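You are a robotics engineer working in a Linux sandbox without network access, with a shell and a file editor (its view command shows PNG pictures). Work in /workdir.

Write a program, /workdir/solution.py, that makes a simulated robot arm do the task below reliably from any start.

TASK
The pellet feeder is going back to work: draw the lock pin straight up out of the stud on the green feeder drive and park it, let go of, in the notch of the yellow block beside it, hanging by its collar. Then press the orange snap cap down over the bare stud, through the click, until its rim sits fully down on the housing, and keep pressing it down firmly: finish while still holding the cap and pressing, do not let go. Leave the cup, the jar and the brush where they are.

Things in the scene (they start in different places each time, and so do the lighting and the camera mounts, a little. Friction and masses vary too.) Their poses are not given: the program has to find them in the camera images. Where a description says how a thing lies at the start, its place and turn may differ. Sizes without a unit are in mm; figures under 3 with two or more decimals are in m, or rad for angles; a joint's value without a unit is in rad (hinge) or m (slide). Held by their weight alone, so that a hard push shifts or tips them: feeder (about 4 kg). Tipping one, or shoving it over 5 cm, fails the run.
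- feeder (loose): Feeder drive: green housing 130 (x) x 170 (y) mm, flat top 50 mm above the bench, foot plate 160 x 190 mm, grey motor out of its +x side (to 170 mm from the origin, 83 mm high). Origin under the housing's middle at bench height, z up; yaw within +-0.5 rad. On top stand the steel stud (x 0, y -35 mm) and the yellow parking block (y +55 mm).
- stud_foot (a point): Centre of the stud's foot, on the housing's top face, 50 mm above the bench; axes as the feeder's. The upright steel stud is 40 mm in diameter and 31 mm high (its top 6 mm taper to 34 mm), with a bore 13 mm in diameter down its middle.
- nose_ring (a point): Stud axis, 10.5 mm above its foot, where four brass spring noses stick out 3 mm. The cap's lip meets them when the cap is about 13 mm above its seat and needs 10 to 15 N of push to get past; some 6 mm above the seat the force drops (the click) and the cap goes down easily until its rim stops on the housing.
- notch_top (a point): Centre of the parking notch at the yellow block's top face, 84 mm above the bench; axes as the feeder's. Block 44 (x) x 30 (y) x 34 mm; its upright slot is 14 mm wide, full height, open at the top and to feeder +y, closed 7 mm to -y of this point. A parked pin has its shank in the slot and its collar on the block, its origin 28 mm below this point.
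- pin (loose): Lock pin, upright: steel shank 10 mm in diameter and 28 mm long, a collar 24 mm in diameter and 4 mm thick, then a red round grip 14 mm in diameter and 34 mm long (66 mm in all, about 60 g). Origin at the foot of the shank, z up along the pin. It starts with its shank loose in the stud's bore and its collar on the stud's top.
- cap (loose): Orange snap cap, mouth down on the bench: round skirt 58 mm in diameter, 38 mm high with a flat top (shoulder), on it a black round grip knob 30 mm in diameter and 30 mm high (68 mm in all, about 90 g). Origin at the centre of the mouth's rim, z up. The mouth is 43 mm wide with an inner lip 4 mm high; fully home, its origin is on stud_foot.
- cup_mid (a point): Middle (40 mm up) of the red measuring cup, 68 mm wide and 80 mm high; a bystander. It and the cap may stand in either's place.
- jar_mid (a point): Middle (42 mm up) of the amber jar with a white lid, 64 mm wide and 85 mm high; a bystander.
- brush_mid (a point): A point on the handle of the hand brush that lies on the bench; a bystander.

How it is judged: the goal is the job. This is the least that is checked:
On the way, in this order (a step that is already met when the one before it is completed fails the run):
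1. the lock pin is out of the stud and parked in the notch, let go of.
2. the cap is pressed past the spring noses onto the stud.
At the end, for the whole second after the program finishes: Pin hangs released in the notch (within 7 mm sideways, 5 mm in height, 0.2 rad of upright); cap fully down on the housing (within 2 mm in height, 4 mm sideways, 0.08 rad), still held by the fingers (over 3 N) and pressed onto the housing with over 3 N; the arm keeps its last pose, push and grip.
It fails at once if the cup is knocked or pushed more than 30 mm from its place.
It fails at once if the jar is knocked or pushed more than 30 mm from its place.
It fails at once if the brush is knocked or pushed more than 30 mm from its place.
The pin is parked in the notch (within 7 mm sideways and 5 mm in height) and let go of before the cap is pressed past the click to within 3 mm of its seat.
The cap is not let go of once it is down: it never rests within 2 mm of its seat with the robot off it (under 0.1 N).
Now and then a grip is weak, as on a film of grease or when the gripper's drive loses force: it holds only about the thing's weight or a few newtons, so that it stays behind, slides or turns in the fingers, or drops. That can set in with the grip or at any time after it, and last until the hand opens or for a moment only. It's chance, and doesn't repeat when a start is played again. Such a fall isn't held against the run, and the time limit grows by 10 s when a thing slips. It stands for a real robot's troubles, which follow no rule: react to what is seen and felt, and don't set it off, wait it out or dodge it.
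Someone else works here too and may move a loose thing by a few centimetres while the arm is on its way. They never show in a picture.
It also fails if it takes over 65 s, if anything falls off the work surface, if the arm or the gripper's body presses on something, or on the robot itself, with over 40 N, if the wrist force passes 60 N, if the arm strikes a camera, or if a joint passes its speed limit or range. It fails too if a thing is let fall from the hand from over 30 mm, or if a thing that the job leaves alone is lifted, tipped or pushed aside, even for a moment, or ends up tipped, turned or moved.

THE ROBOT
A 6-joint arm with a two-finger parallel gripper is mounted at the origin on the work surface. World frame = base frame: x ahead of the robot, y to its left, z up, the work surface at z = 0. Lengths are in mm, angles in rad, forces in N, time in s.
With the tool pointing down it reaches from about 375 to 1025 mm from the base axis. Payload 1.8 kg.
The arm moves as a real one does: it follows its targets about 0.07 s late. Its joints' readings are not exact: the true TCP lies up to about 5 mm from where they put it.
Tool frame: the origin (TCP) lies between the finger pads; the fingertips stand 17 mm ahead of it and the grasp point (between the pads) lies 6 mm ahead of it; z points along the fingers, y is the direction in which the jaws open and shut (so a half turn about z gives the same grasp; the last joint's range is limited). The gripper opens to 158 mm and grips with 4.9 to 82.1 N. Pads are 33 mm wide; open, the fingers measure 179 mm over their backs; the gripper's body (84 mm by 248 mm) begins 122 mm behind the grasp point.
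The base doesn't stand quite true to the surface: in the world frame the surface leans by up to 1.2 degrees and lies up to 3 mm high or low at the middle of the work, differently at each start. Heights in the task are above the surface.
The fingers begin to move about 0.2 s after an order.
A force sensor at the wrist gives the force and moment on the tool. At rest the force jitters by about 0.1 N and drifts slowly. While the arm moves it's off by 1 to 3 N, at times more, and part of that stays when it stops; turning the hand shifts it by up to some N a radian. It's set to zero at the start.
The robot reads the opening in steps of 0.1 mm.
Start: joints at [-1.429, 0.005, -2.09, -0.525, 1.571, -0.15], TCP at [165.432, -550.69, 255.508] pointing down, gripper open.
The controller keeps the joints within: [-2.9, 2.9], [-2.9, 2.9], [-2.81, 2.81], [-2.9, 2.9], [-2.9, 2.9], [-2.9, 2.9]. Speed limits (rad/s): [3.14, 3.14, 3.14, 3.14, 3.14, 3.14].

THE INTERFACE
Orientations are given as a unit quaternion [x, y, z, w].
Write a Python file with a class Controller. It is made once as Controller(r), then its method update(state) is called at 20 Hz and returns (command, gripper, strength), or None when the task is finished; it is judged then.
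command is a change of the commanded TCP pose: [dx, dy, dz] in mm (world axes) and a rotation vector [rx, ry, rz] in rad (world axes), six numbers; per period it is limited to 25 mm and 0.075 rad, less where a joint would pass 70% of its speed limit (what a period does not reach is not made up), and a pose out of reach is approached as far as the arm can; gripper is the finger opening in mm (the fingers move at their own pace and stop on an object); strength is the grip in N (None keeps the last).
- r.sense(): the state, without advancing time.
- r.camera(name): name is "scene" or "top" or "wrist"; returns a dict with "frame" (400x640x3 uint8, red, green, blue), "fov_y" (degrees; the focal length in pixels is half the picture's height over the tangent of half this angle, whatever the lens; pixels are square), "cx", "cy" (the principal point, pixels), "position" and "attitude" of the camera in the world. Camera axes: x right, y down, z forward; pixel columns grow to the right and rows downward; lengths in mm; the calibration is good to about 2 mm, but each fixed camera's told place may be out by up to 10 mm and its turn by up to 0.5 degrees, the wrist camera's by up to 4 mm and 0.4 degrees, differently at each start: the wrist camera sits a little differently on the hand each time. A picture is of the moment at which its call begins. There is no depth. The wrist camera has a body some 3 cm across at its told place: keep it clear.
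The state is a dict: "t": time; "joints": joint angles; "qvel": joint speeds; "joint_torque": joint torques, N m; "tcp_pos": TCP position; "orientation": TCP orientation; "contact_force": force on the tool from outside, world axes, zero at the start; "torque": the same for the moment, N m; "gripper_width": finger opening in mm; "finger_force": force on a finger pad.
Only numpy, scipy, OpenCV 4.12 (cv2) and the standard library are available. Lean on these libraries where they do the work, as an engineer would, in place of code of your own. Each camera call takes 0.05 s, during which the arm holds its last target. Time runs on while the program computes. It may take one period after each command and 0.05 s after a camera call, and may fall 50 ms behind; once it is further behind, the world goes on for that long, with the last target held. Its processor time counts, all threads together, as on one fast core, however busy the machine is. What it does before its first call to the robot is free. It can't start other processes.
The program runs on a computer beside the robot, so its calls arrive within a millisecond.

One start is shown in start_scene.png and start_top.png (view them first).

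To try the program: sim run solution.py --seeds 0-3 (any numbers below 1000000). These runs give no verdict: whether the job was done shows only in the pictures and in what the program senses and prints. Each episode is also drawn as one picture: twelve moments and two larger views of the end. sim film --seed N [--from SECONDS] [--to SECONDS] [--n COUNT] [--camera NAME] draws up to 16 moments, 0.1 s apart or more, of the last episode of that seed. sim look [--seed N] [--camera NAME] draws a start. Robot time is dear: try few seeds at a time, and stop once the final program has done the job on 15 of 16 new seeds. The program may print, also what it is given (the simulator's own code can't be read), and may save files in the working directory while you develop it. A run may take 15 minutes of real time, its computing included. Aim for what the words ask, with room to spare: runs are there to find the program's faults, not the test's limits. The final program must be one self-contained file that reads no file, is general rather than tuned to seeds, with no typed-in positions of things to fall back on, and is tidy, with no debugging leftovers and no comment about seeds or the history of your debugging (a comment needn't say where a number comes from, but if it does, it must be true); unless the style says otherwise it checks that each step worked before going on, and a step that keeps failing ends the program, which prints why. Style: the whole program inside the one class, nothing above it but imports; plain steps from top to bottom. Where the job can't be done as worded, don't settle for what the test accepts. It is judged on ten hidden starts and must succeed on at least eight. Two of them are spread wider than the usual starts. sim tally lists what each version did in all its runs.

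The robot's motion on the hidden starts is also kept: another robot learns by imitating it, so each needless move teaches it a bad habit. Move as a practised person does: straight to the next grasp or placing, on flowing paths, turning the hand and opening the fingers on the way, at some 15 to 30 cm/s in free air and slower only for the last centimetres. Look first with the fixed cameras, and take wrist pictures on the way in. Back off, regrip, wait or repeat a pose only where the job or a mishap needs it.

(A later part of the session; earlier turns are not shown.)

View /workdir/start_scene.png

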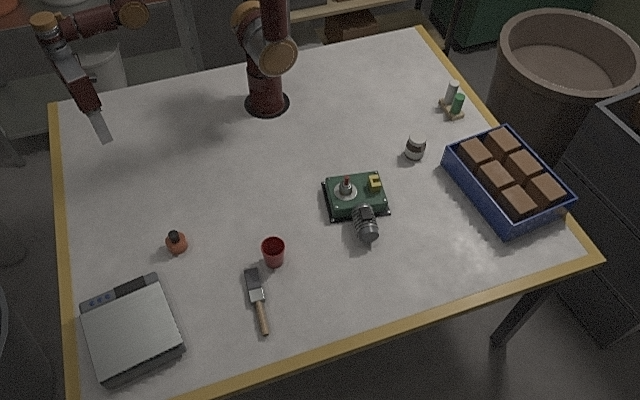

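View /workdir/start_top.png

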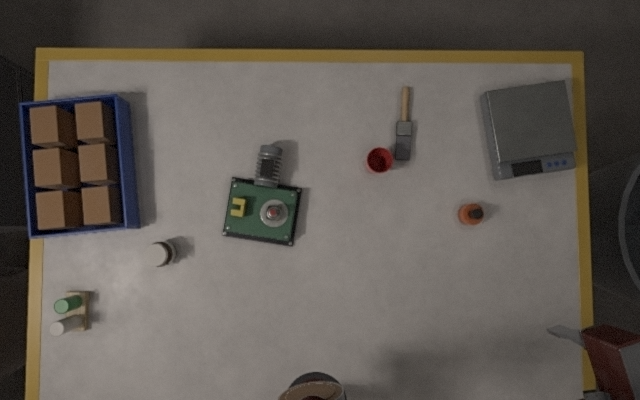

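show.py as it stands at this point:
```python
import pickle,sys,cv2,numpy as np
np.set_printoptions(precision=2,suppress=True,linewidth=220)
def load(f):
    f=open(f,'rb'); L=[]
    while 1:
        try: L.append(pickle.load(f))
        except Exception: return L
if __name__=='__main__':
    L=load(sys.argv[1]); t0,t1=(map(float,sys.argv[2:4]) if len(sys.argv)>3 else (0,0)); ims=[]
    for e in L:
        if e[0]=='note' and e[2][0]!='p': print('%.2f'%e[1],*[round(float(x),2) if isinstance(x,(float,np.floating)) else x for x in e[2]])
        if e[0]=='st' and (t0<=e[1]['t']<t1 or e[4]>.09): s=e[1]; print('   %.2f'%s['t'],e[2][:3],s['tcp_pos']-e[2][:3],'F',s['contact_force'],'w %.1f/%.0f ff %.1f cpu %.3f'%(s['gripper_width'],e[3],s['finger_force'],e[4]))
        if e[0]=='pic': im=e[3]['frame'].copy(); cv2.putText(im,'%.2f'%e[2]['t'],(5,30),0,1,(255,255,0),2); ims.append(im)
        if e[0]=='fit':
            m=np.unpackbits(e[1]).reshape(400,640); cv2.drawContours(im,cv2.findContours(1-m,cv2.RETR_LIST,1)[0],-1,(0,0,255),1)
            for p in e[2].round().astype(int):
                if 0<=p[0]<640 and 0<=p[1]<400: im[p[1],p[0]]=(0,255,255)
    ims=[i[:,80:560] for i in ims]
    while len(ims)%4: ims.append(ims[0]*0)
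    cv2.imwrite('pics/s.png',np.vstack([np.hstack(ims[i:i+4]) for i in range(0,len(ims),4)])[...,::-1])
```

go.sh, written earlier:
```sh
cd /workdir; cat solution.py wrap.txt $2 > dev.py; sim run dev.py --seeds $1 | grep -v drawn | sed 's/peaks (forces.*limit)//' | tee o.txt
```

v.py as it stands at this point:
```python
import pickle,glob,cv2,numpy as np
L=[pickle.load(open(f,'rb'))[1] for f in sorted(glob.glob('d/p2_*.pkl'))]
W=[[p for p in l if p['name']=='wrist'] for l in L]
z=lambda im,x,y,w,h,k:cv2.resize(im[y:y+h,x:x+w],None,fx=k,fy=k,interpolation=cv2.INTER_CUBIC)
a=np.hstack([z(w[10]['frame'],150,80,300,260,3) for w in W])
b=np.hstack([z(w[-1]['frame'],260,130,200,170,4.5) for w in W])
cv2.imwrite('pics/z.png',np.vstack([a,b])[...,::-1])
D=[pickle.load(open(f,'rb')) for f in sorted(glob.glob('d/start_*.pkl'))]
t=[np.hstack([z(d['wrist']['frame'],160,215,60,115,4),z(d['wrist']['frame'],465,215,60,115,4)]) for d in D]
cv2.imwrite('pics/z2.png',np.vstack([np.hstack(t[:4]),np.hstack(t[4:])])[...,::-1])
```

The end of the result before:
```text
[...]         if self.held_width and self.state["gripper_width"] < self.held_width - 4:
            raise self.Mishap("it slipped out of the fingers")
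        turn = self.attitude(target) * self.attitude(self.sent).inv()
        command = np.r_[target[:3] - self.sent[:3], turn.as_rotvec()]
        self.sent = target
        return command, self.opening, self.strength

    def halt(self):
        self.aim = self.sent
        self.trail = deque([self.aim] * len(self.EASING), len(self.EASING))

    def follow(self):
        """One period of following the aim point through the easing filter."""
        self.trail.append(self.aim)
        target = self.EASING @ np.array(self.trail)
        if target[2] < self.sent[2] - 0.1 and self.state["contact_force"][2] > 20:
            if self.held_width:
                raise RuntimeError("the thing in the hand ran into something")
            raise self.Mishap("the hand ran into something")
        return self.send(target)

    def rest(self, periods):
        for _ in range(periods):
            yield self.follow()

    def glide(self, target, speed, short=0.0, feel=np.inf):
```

```bash
cd /workdir; sed 's/COND/d > 12/; s/DUR/.25/g; s/self.held_width == 30/10 < (self.held_width or 0) < 15/; s/g = 36/g = 20/' inj2.txt > a.txt; bash go.sh 11 a.txt; sed 's/COND/d < 200/; s/DUR/.25/g; s/self.held_width == 30/25 < (self.held_width or 0) < 35/' inj2.txt > a.txt; bash go.sh 15 a.txt
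```

```bash
cd /workdir; sim run solution.py --seeds 100-107 | grep -v drawn | sed 's/peaks (forces.*limit)//'
```

```text
seed 11: ran (37.67 s, 0.57 s of it while the program computed)
  : {'wrist_N': 33.06, 'joint_speed': 0.33}
  printed:
    d/run_223005410_28559.pkl
    Mishap at 5.0 s while parking the pin: it slipped out of the fingers.
    Pin parked, cap home and held down at 36.4 s.
1 run
seed 15: ran (43.29 s, 0.19 s of it while the program computed)
  : {'wrist_N': 25.58, 'joint_speed': 0.41}
  printed:
    d/run_223035153_30271.pkl
    Mishap at 12.2 s while fitting the cap: it slipped out of the fingers.
    Mishap at 17.4 s while fitting the cap: it slipped out of the fingers.
    Pin parked, cap home and held down at 42.0 s.
1 run
```

```text
seed 100: ran (17.15 s)
  : {'wrist_N': 18.16, 'joint_speed': 0.19}
  printed:
    Pin parked, cap home and held down at 15.8 s.
seed 101: ran (17.65 s)
  : {'wrist_N': 21.3, 'joint_speed': 0.22}
  printed:
    Pin parked, cap home and held down at 16.4 s.
seed 102: ran (16.9 s)
  : {'wrist_N': 19.74, 'joint_speed': 0.23}; upsets: ['cap was moved 26 mm at 1.5 s']
  printed:
    Pin parked, cap home and held down at 15.6 s.
seed 103: ran (17.45 s)
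  : {'wrist_N': 21.05, 'joint_speed': 0.22}; upsets: ['cap was moved 18 mm at 1.4 s']
  printed:
    Pin parked, cap home and held down at 16.1 s.
seed 104: ran (21.0 s)
  : {'wrist_N': 21.76, 'joint_speed': 0.23}
  printed:
    Mishap at 11.8 s while fitting the cap: it slipped out of the fingers.
    Pin parked, cap home and held down at 19.7 s.
seed 105: ran (17.95 s)
  : {'wrist_N': 21.65, 'joint_speed': 0.23}; upsets: ['cap was moved 29 mm at 9.4 s']
  printed:
    Pin parked, cap home and held down at 16.6 s.
seed 106: ran (17.65 s)
  : {'wrist_N': 20.68, 'joint_speed': 0.2}
  printed:
    Pin parked, cap home and held down at 16.4 s.
seed 107: ran (17.6 s)
  : {'wrist_N': 24.78, 'joint_speed': 0.23}
  printed:
    Pin parked, cap home and held down at 16.3 s.
8 run
```

```bash
cd /workdir; sim run solution.py --seeds 108-115 | grep -v drawn | sed 's/peaks (forces.*limit)//'; python3 show.py d/run_223035153_30271.pkl 16.2 17.5 | cut -c1-130| grep '^   1[67]' | awk 'NR%2'; python3 - <<'E'
import cv2,glob,os,numpy as np
t=[]
for n in range(100,116):
    im=cv2.imread(max(glob.glob(f'pics/film_*_{n}.png'),key=os.path.getmtime))[675+130:675+370,110:430].copy(); im=cv2.resize(im,None,fx=1.5,fy=1.5,interpolation=cv2.INTER_CUBIC); cv2.putText(im,str(n),(5,25),0,.8,(0,255,255),2); t.append(im)
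cv2.imwrite('pics/z.png',np.vstack([np.hstack(t[i:i+4]) for i in range(0,16,4)]))
E
```

View /workdir/pics/z.png

```text
seed 108: ran (18.85 s)
  : {'wrist_N': 15.68, 'joint_speed': 0.26}; upsets: ['cap was moved 27 mm at 1.0 s']
  printed:
    Pin parked, cap home and held down at 17.6 s.
seed 109: ran (16.9 s)
  : {'wrist_N': 24.15, 'joint_speed': 0.23}
  printed:
    Pin parked, cap home and held down at 15.6 s.
seed 110: ran (16.1 s)
  : {'wrist_N': 22.07, 'joint_speed': 0.21}
  printed:
    Pin parked, cap home and held down at 14.8 s.
seed 111: ran (23.6 s)
  : {'wrist_N': 20.62, 'joint_speed': 0.23}
  printed:
    Mishap at 14.2 s while fitting the cap: it slipped out of the fingers.
    Pin parked, cap home and held down at 22.3 s.
seed 112: ran (17.4 s)
  : {'wrist_N': 20.77, 'joint_speed': 0.22}
  printed:
    Pin parked, cap home and held down at 16.1 s.
seed 113: ran (17.65 s)
  : {'wrist_N': 19.66, 'joint_speed': 0.21}
  printed:
    Pin parked, cap home and held down at 16.4 s.
seed 114: ran (19.05 s)
  : {'wrist_N': 20.34, 'joint_speed': 0.2}
  printed:
    Pin parked, cap home and held down at 17.8 s.
seed 115: ran (16.95 s)
  : {'wrist_N': 17.94, 'joint_speed': 0.19}
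  printed:
    Pin parked, cap home and held down at 15.7 s.
8 run
   16.20 [ 384.83 -193.32  141.79] [ -5.1    2.44 -25.06] F [-0.46  0.57 -3.17] w 29.3/0 ff 40.1 cpu 0.000
   16.30 [ 386.83 -186.87  155.38] [ -6.86  -3.99 -19.28] F [-1.26  1.13 -3.06] w 29.3/0 ff 40.1 cpu 0.000
   16.40 [ 391.95 -170.4   160.45] [ -9.4  -16.13  -8.87] F [-1.24 -0.1  -0.53] w 29.3/0 ff 40.1 cpu 0.000
   16.50 [ 398.85 -148.19  160.96] [-11.45 -23.43  -3.18] F [-1.74  0.42 -1.35] w 29.3/0 ff 40.1 cpu 0.000
   16.60 [ 405.97 -125.28  160.96] [-11.41 -24.93  -2.17] F [-0.57 -0.24 -3.11] w 29.3/0 ff 40.1 cpu 0.000
   16.70 [ 413.1  -102.36  160.96] [-10.26 -25.52  -1.3 ] F [-0.43 -0.17 -1.17] w 29.3/0 ff 40.1 cpu 0.000
   16.80 [420.22 -79.44 160.96] [-10.99 -25.23  -1.54] F [-0.17 -0.27 -2.5 ] w 29.3/0 ff 40.1 cpu 0.000
   16.90 [427.34 -56.52 160.96] [-12.63 -24.55  -1.91] F [-1.54  0.48 -2.54] w 29.3/0 ff 40.1 cpu 0.000
   17.00 [434.47 -33.6  160.96] [-14.45 -24.25  -3.18] F [-0.83 -0.02 -1.11] w 29.3/0 ff 40.1 cpu 0.000
   17.10 [441.59 -10.68 160.96] [-14.95 -24.5   -3.35] F [-0.09  1.5  -1.51] w 29.3/0 ff 40.1 cpu 0.000
   17.20 [448.71  12.23 160.96] [-15.81 -24.69  -3.95] F [-2.03  1.51 -3.84] w 29.3/0 ff 40.1 cpu 0.000
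   17.30 [455.84  35.15 160.96] [-15.59 -25.2   -3.73] F [-2.    0.42 -2.88] w 29.3/0 ff 40.1 cpu 0.000
   17.40 [459.4   46.61 160.96] [-11.5  -14.25  -3.25] F [-1.94 -0.07 -0.93] w 35.1/50 ff 0.0 cpu 0.000
```

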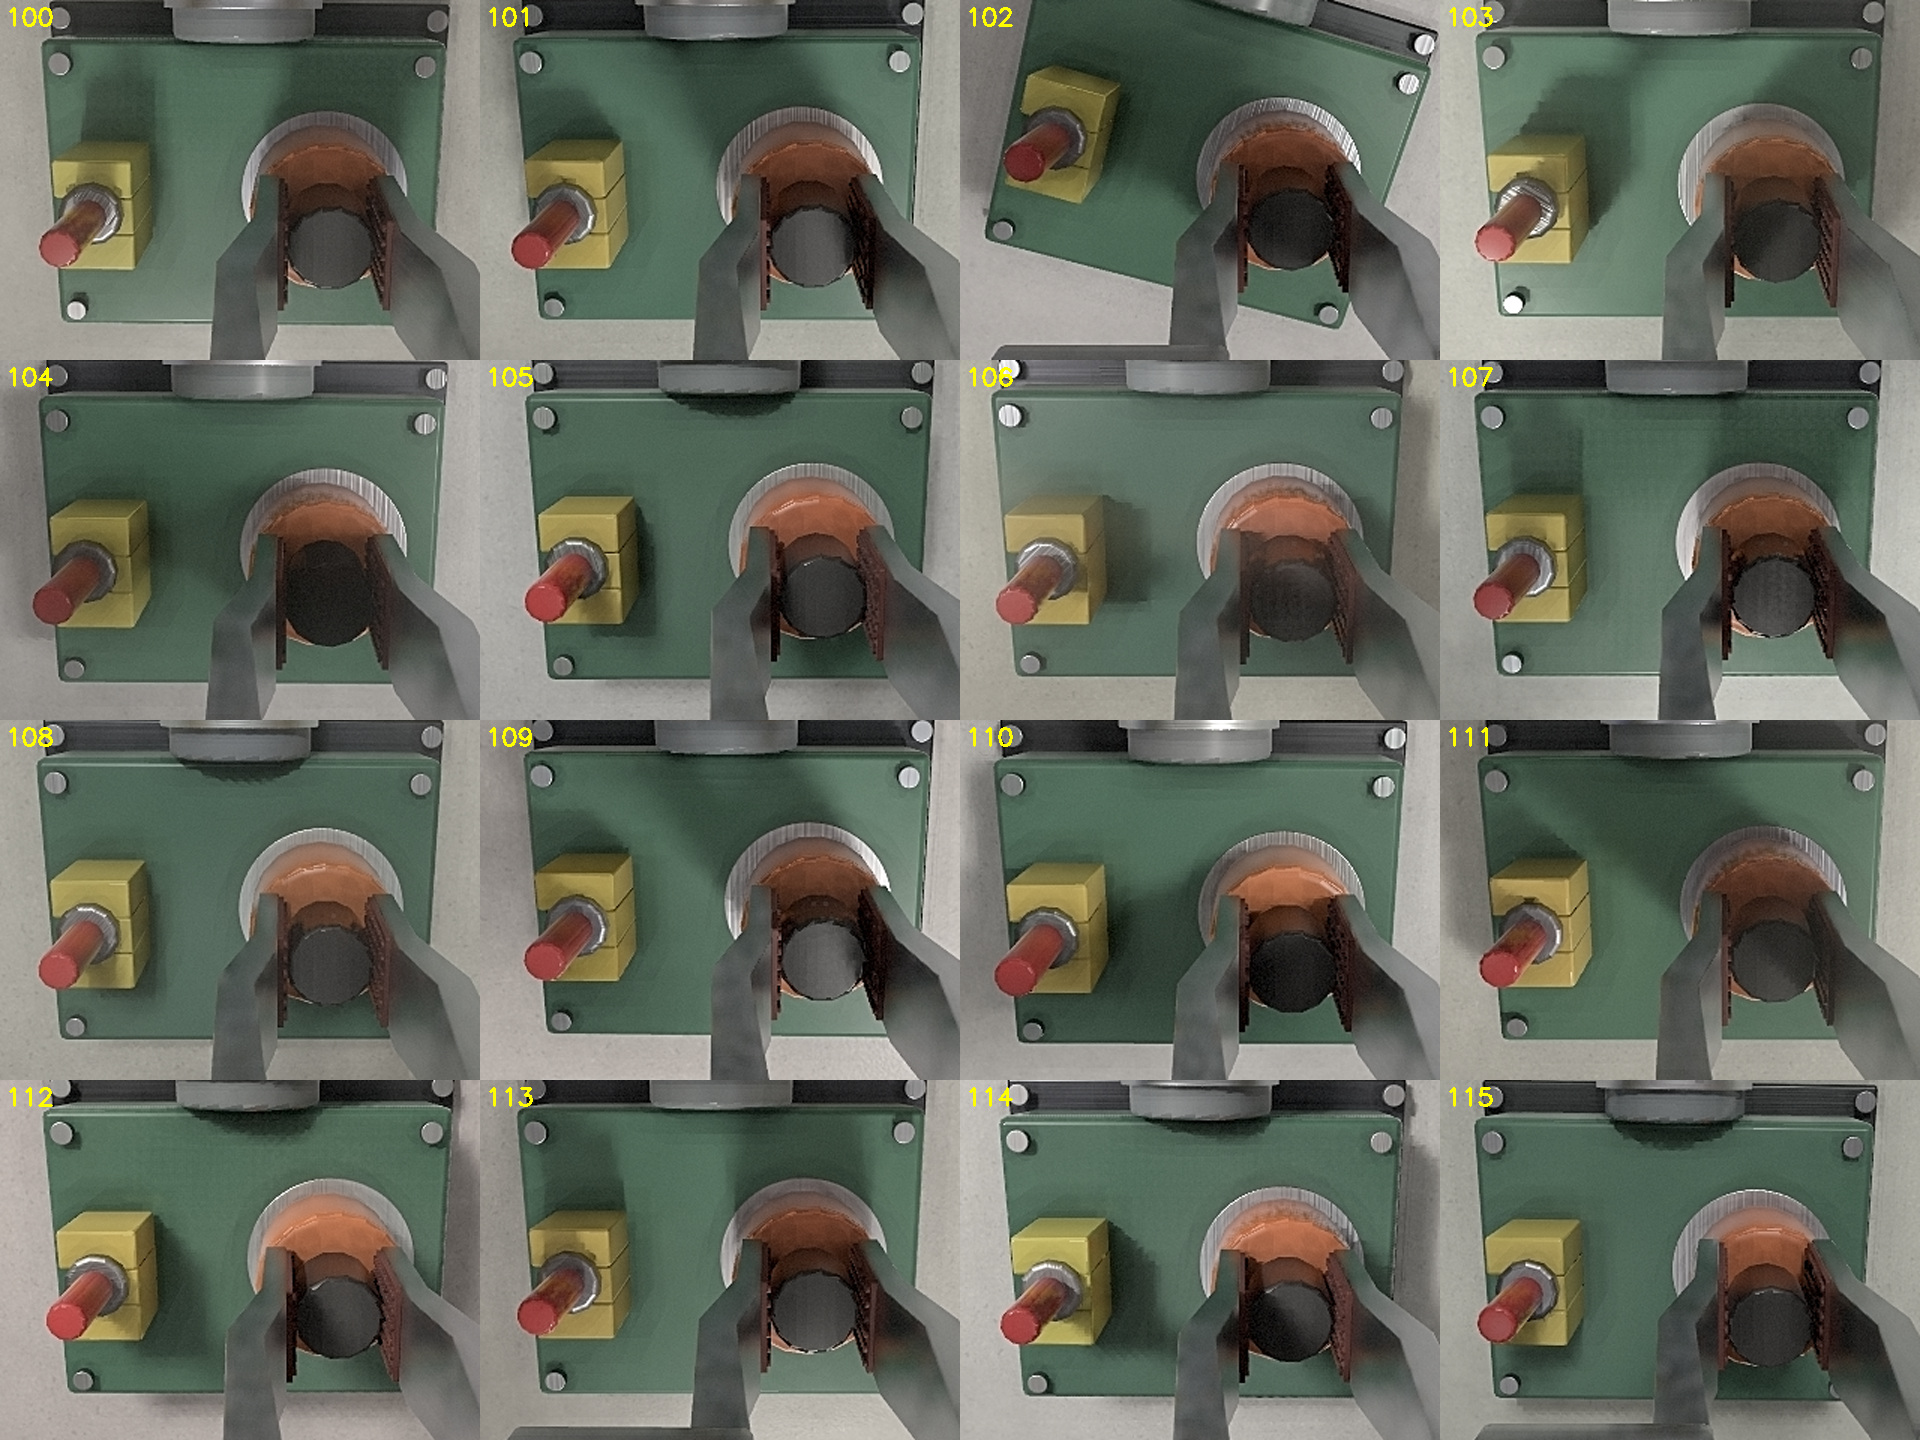

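```bash
cd /workdir; python3 - <<'E'
import cv2,glob,os,numpy as np
f=lambda n:cv2.imread(max(glob.glob(f'pics/film_*_{n}.png'),key=os.path.getmtime))[:675]
cv2.imwrite('pics/z.png',np.vstack([f(104),f(111),f(102)]))
E
sim tally solution.py | tail -25; grep -nE "note\(|seed|debug" solution.py; wc -l solution.py
```

View /workdir/pics/z.png

```text
versions 1-11: 38 runs
version 12, dev.py: 2 runs, on seeds 12-13; peak wrist force 14 N, highest fall 83 mm, largest shift of a thing to be left alone 0 mm
version 13, dev.py: 2 runs, on seeds 12-13; peak wrist force 27 N, highest fall 83 mm, largest shift of a thing to be left alone 0 mm
version 14, dev.py: 2 runs, on seeds 10-11; peak wrist force 22 N, highest fall 30 mm, largest shift of a thing to be left alone 0 mm
version 15, dev.py: 1 runs, on seeds 10; peak wrist force 19 N, highest fall 30 mm, largest shift of a thing to be left alone 0 mm
version 16, dev.py: 2 runs, on seeds 14-15; peak wrist force 25 N, highest fall 121 mm, largest shift of a thing to be left alone 0 mm
version 17, dev.py: 1 runs, on seeds 11; peak wrist force 22 N, highest fall 0 mm, largest shift of a thing to be left alone 0 mm
version 18, dev.py: 1 runs, on seeds 14; peak wrist force 17 N, highest fall 0 mm, largest shift of a thing to be left alone 0 mm
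version 19, dev.py: 1 runs, on seeds 11; peak wrist force 10 N, highest fall 30 mm, largest shift of a thing to be left alone 0 mm
version 20, dev.py: 1 runs, on seeds 14; peak wrist force 30 N, highest fall 14 mm, largest shift of a thing to be left alone 0 mm
version 21, dev.py: 1 runs, on seeds 11; peak wrist force 33 N, highest fall 30 mm, largest shift of a thing to be left alone 0 mm
version 22, dev.py: 1 runs, on seeds 15; peak wrist force 26 N, highest fall 83 mm, largest shift of a thing to be left alone 0 mm
version 23, solution.py as it stands: 16 runs, on seeds 100-115; peak wrist force 25 N, highest fall 0 mm, largest shift of a thing to be left alone 2 mm
769 solution.py
```

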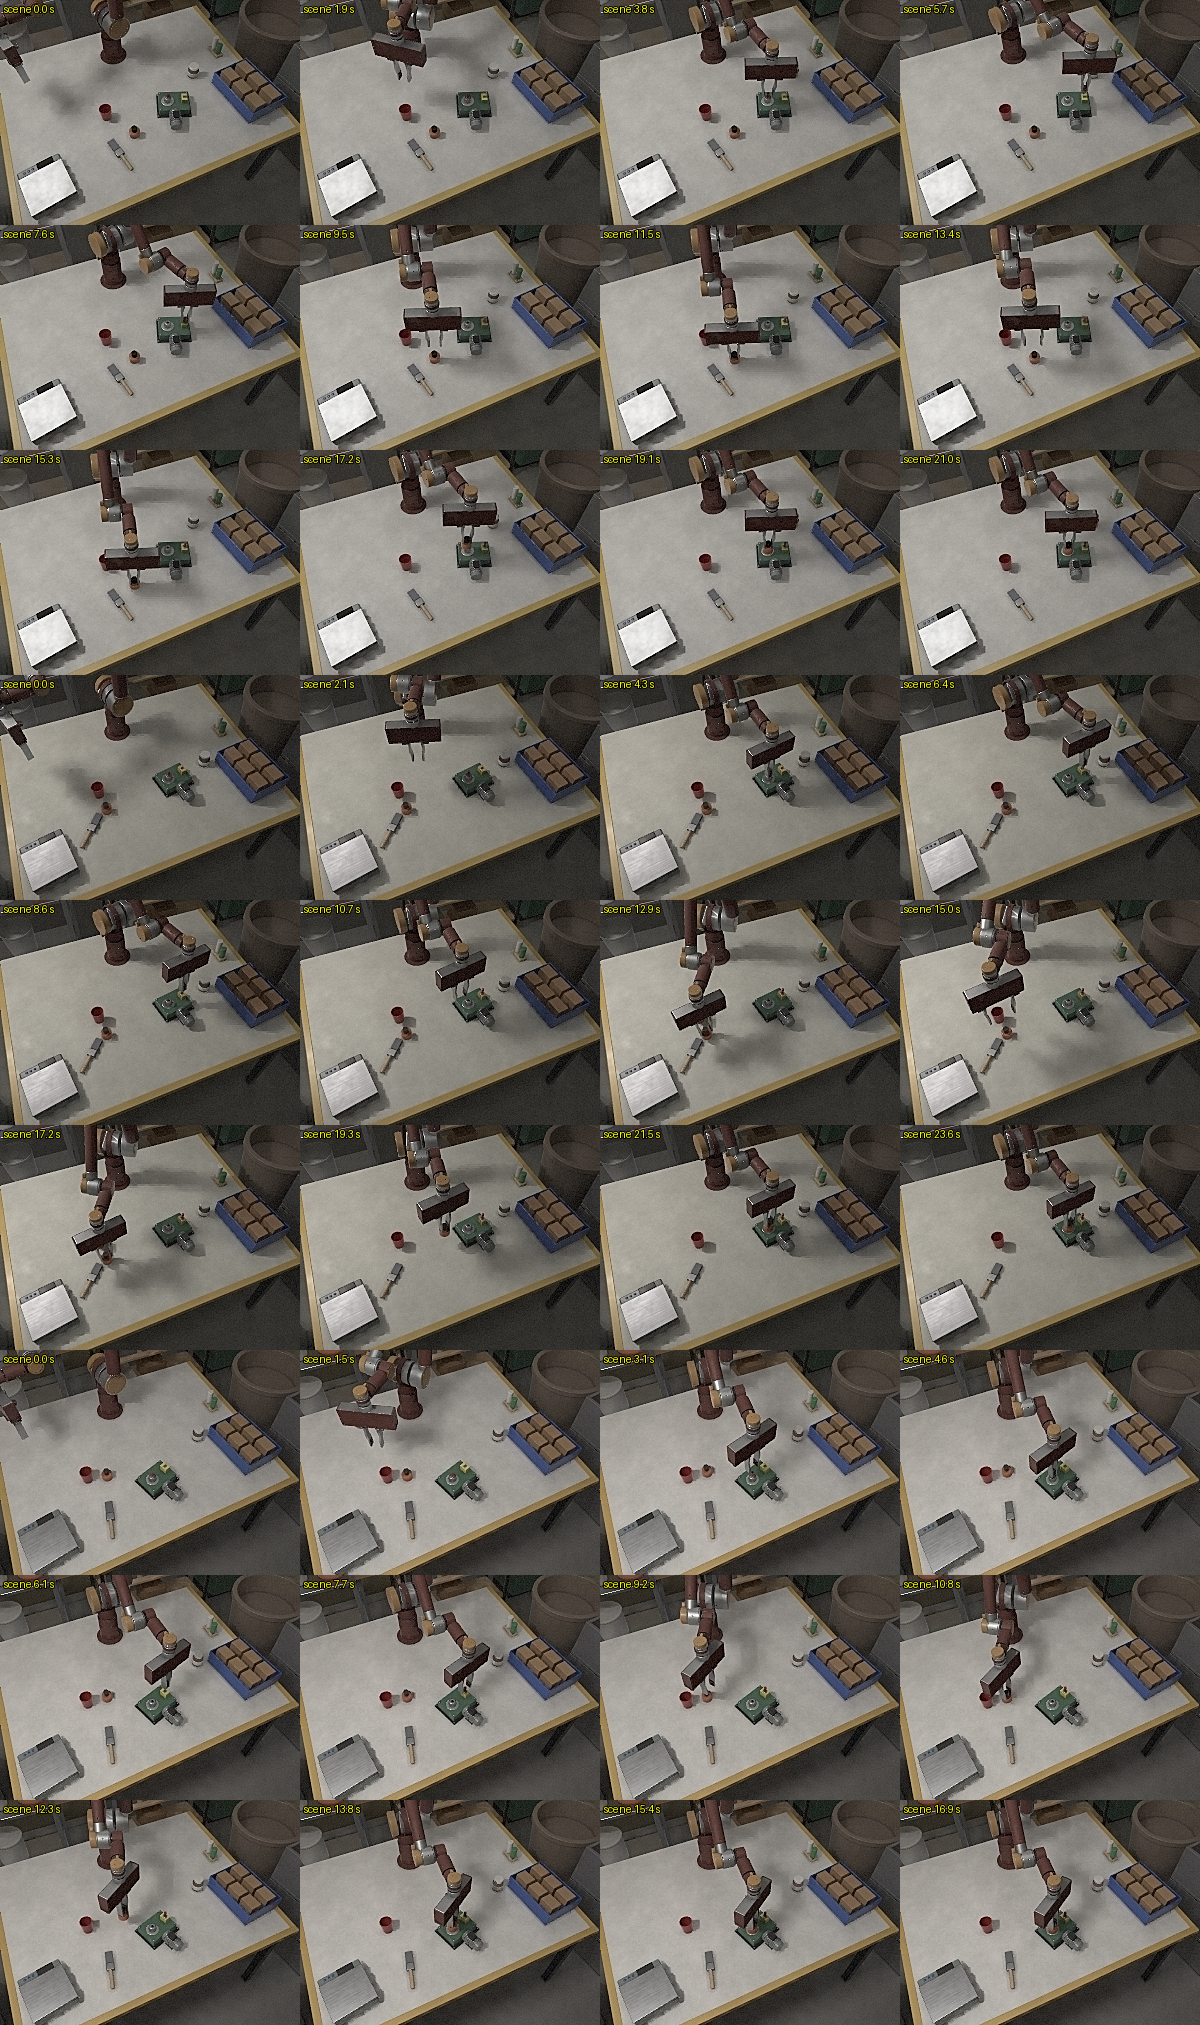

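```bash
cd /workdir; cat dbg.py wrap.txt > dev.py; sim run dev.py --seeds 111 | tee o.txt; sim tally | tail -2; f=$(grep -o 'd/run.*pkl' o.txt); python3 show.py $f; python3 show.py $f 10.3 12.6 | grep '^   ' | cut -c1-120
```

View /workdir/pics/s.png

```text
seed 111: ran (17.85 s)
  peaks (forces smoothed over 0.04 s; joint_speed as a share of its limit): {'wrist_N': 22.13, 'joint_speed': 0.23}
  printed:
    d/run_223206182_21107.pkl
    Pin parked, cap home and held down at 16.6 s.
seed 111 drawn, picture: /workdir/pics/film_70_111.png
1 run
version 23, solution.py as it stands: 16 runs, on seeds 100-115; peak wrist force 25 N, highest fall 0 mm, largest shift of a thing to be left alone 2 mm
version 24, dev.py: 1 runs, on seeds 111; peak wrist force 22 N, highest fall 0 mm, largest shift of a thing to be left alone 0 mm
0.00 top [503.63 158.79   0.36] 0.85 [ 545.34 -250.97    0.  ] 0.85 [ 429.34 -265.97]
0.00 mount [-0.62 -1.    0.07] 0.97
2.60 feeder [511.92 136.73  85.08] [498.   225.67  86.9 ] 8.9 [0.04 0.76] 0.82 0.89
3.25 feeder [511.32 137.2   85.06] [497.33 226.12  87.43] 8.92 [-0.99  0.25] 0.74 0.87
3.75 feeder [509.8  137.28  82.81] [496.15 226.24  85.53] 8.69 [-1.15  0.01] 0.68 0.83
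3.75 pin [ 1.98 -0.3  -0.04] 0.95
5.60 feeder [510.92 137.77  85.  ] [497.01 226.64  89.37] 8.88 [-0.05 -0.89] 0.69 0.94
7.35 pin down [ 1.3   0.54 -0.42] True
7.95 pin [ 4.26  1.37 -0.08] 0.83
9.85 cap [ 550.19 -239.09    7.83] 0.66 0.9
10.15 cap [ 550.79 -240.05    7.57] 0.62 1.03
10.60 cap [ 550.65 -240.04    7.05] 0.48 1.0
11.40 cap touch [ 1.77 -0.92 -0.42]
11.75 cap in hand -1.29 0.64
14.15 feeder [511.42 136.64  84.85] [498.25 225.67  87.71] 8.39 [-0.98 -0.05] 0.64 0.8
16.55 seat 2.13 [-7.73  0.08 20.79] 49.05
   10.30 [ 549.72 -240.45  105.81] [-1.68 -5.43 14.28] F [-1.2   2.22  1.74] w 50.0/50 ff 0.0 cpu 0.000
   10.35 [ 550.09 -239.72  100.64] [ 2.22 -7.44 16.65] F [2.83 0.45 3.34] w 50.0/50 ff 0.0 cpu 0.000
   10.40 [ 550.31 -239.45   95.87] [ 0.93 -6.72 14.09] F [-1.57  1.11  0.01] w 50.0/50 ff 0.0 cpu 0.001
   10.45 [ 550.42 -239.46   91.34] [-0.51 -4.43 11.01] F [-1.49  1.95 -2.06] w 50.0/50 ff 0.0 cpu 0.000
   10.50 [ 550.5  -239.58   86.84] [-0.86 -3.42 10.07] F [-0.59  2.83 -1.06] w 50.0/50 ff 0.0 cpu 0.000
   10.55 [ 550.58 -239.7    82.39] [-0.27 -3.46 10.39] F [-0.41  0.82 -0.09] w 50.0/50 ff 0.0 cpu 0.000
   10.60 [ 550.64 -239.81   78.2 ] [ 0.21 -3.33 10.47] F [-0.1   1.43 -0.03] w 50.0/50 ff 0.0 cpu 0.013
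   10.70 [ 550.7  -239.91   74.52] [-1.58 -1.38  5.83] F [-1.08  1.21 -3.04] w 50.0/50 ff 0.0 cpu 0.000
   10.75 [ 550.74 -239.98   71.55] [-0.3  -1.19  7.78] F [-0.75  0.1  -0.75] w 50.0/50 ff 0.0 cpu 0.000
   10.80 [ 550.77 -240.02   69.43] [ 1.81 -1.6   7.67] F [0.77 0.24 0.88] w 50.0/50 ff 0.0 cpu 0.000
   10.85 [ 550.77 -240.04   67.95] [ 0.68 -1.53  5.05] F [-0.41 -0.35 -0.61] w 50.0/50 ff 0.0 cpu 0.000
   10.90 [ 550.77 -240.05   66.87] [-0.43 -0.38  2.31] F [-0.95  0.73 -1.86] w 50.0/50 ff 0.0 cpu 0.000
   10.95 [ 550.76 -240.05   65.97] [-0.73  0.31  1.15] F [-1.42  0.94 -1.92] w 50.0/50 ff 0.0 cpu 0.000
   11.00 [ 550.75 -240.05   65.07] [-0.24  0.08  1.38] F [-0.43  0.84 -1.87] w 50.0/50 ff 0.0 cpu 0.000
   11.05 [ 550.74 -240.05   64.17] [ 0.33 -0.28  2.03] F [-0.86  0.36 -0.84] w 50.0/50 ff 0.0 cpu 0.000
   11.10 [ 550.73 -240.05   63.27] [ 0.67 -0.3   2.44] F [-0.5   0.64 -0.98] w 50.0/50 ff 0.0 cpu 0.000
   11.15 [ 550.73 -240.05   62.37] [ 0.63 -0.19  2.47] F [-0.64  1.02 -0.68] w 50.0/50 ff 0.0 cpu 0.000
   11.20 [ 550.72 -240.04   61.47] [ 0.43 -0.11  2.34] F [-0.78  0.6  -0.61] w 50.0/50 ff 0.0 cpu 0.000
   11.25 [ 550.71 -240.04   60.57] [ 0.31 -0.02  2.22] F [-0.72  0.68 -0.84] w 50.0/50 ff 0.0 cpu 0.000
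   11.30 [ 550.7  -240.04   59.67] [ 0.3  -0.01  2.2 ] F [-1.49  1.44  1.36] w 50.0/50 ff 2.0 cpu 0.000
   11.35 [ 550.69 -240.04   58.77] [ 0.98 -0.51  3.04] F [-1.45  1.67  2.81] w 50.0/50 ff 1.6 cpu 0.000
   11.40 [ 550.69 -240.04   58.89] [ 1.73 -0.92  2.74] F [-2.12  1.84  7.06] w 50.0/0 ff 4.1 cpu 0.001
   11.45 [ 550.69 -240.04   59.14] [ 2.39 -1.28  2.4 ] F [-2.16  2.27  9.64] w 50.0/0 ff 5.3 cpu 0.000
   11.50 [ 550.69 -240.04   59.52] [ 2.63 -1.43  2.02] F [-1.53  1.82  8.59] w 50.0/0 ff 4.9 cpu 0.000
   11.55 [ 550.69 -240.04   60.02] [ 2.61 -1.42  1.53] F [-1.36  1.53  8.19] w 50.0/0 ff 4.6 cpu 0.000
   11.60 [ 550.69 -240.04   60.39] [ 2.61 -1.41  1.17] F [-1.16  1.52  8.09] w 50.0/0 ff 4.4 cpu 0.000
   11.65 [ 550.69 -240.04   60.64] [ 2.38 -2.42  0.98] F [-0.29 -1.77  6.15] w 43.5/0 ff 3.3 cpu 0.000
   11.70 [ 550.69 -240.04   60.77] [ 3.02 -1.19  1.12] F [-0.08  2.19  7.8 ] w 31.6/0 ff 6.0 cpu 0.000
   11.75 [ 550.69 -240.04   61.02] [ 3.   -1.09  0.77] F [-1.12  2.25 10.05] w 29.3/0 ff 42.3 cpu 0.012
   11.85 [ 550.69 -240.04   61.77] [ 3.03 -1.28  0.05] F [-0.01  0.93  8.02] w 29.3/0 ff 41.3 cpu 0.000
   11.90 [ 550.69 -240.04   63.27] [ 3.05 -1.31 -1.44] F [-0.8   1.55  9.13] w 29.3/0 ff 42.4 cpu 0.000
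   11.95 [ 550.69 -240.04   66.14] [ 2.95 -1.33 -4.27] F [1.17 0.16 4.64] w 29.3/0 ff 41.3 cpu 0.000
   12.00 [ 550.69 -240.04   70.52] [ 2.02 -0.78 -8.61] F [ 0.94 -0.21  1.77] w 29.3/0 ff 41.1 cpu 0.000
   12.05 [ 550.69 -240.04   76.52] [ -0.35   0.47 -14.42] F [ 0.06 -0.5  -3.22] w 29.3/0 ff 40.5 cpu 0.000
   12.10 [ 550.69 -240.04   84.27] [ -3.08   2.31 -20.58] F [-1.29  1.55 -5.01] w 29.3/0 ff 40.5 cpu 0.000
   12.15 [ 550.69 -240.04   93.14] [ -4.13   3.27 -24.36] F [-1.02  1.82 -4.68] w 29.3/0 ff 40.5 cpu 0.000
   12.20 [ 550.69 -240.04  102.77] [ -4.36   3.12 -26.17] F [-1.16  3.18 -3.21] w 29.3/0 ff 40.5 cpu 0.000
   12.25 [ 550.69 -240.04  112.77] [ -4.11   3.02 -27.14] F [ 0.33  2.28 -2.79] w 29.3/0 ff 40.5 cpu 0.000
   12.30 [ 550.69 -240.04  122.77] [ -3.78   2.97 -27.21] F [-0.21  0.83 -2.51] w 29.3/0 ff 40.5 cpu 0.000
   12.35 [ 550.69 -240.04  132.77] [ -3.47   2.75 -26.82] F [-0.7   2.08 -1.86] w 29.3/0 ff 40.5 cpu 0.000
   12.40 [ 550.69 -240.04  142.14] [ -3.21   2.5  -25.76] F [-1.26  0.39 -1.3 ] w 29.3/0 ff 40.5 cpu 0.000
   12.45 [ 550.62 -239.3   150.27] [ -2.95   1.73 -23.7 ] F [-0.01  1.01 -1.92] w 29.3/0 ff 40.5 cpu 0.000
   12.50 [ 550.38 -237.06  156.53] [ -2.51  -0.57 -20.14] F [-0.46  1.98 -1.26] w 29.3/0 ff 40.5 cpu 0.000
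   12.55 [ 549.92 -232.58  160.3 ] [ -1.81  -5.26 -14.87] F [-0.58  0.25 -0.69] w 29.3/0 ff 40.5 cpu 0.000
```

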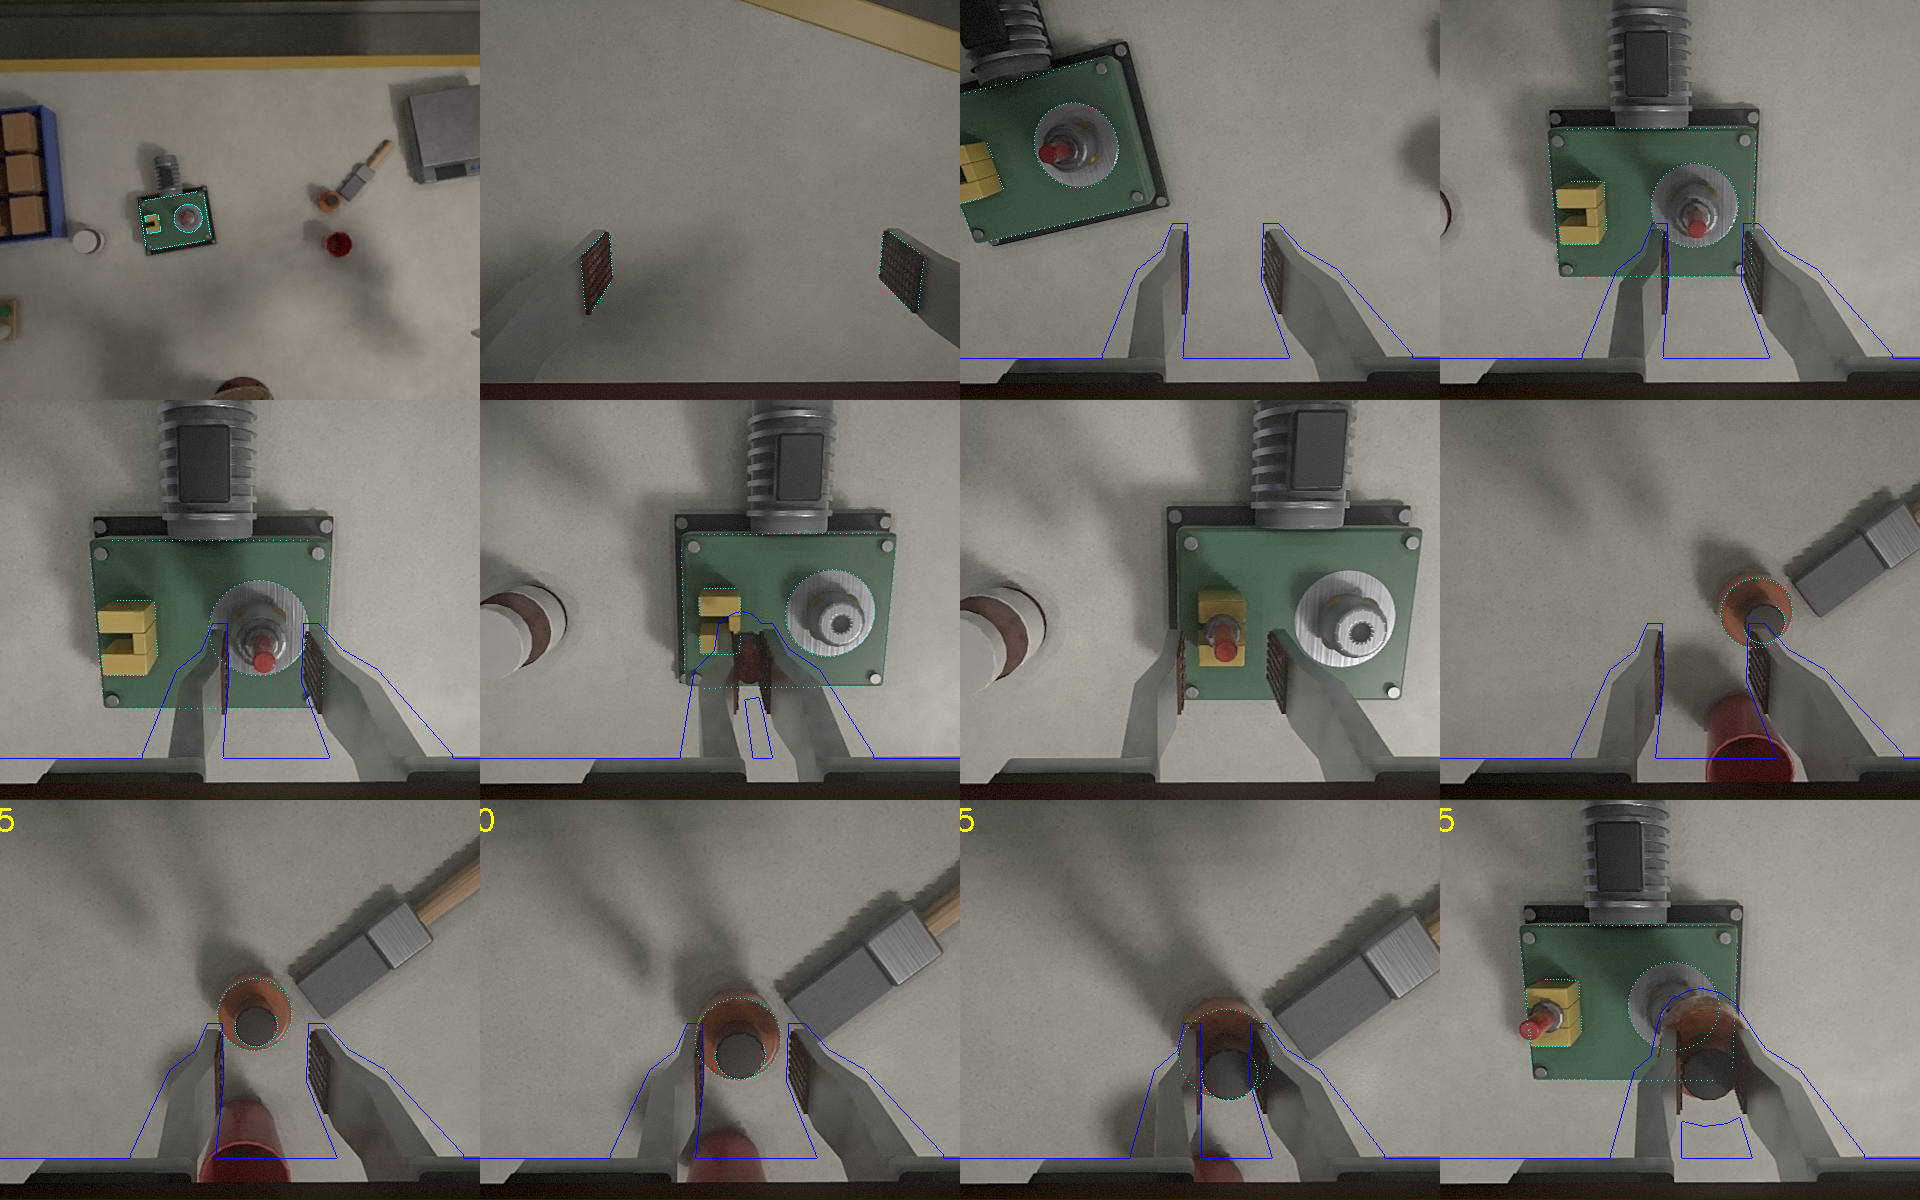

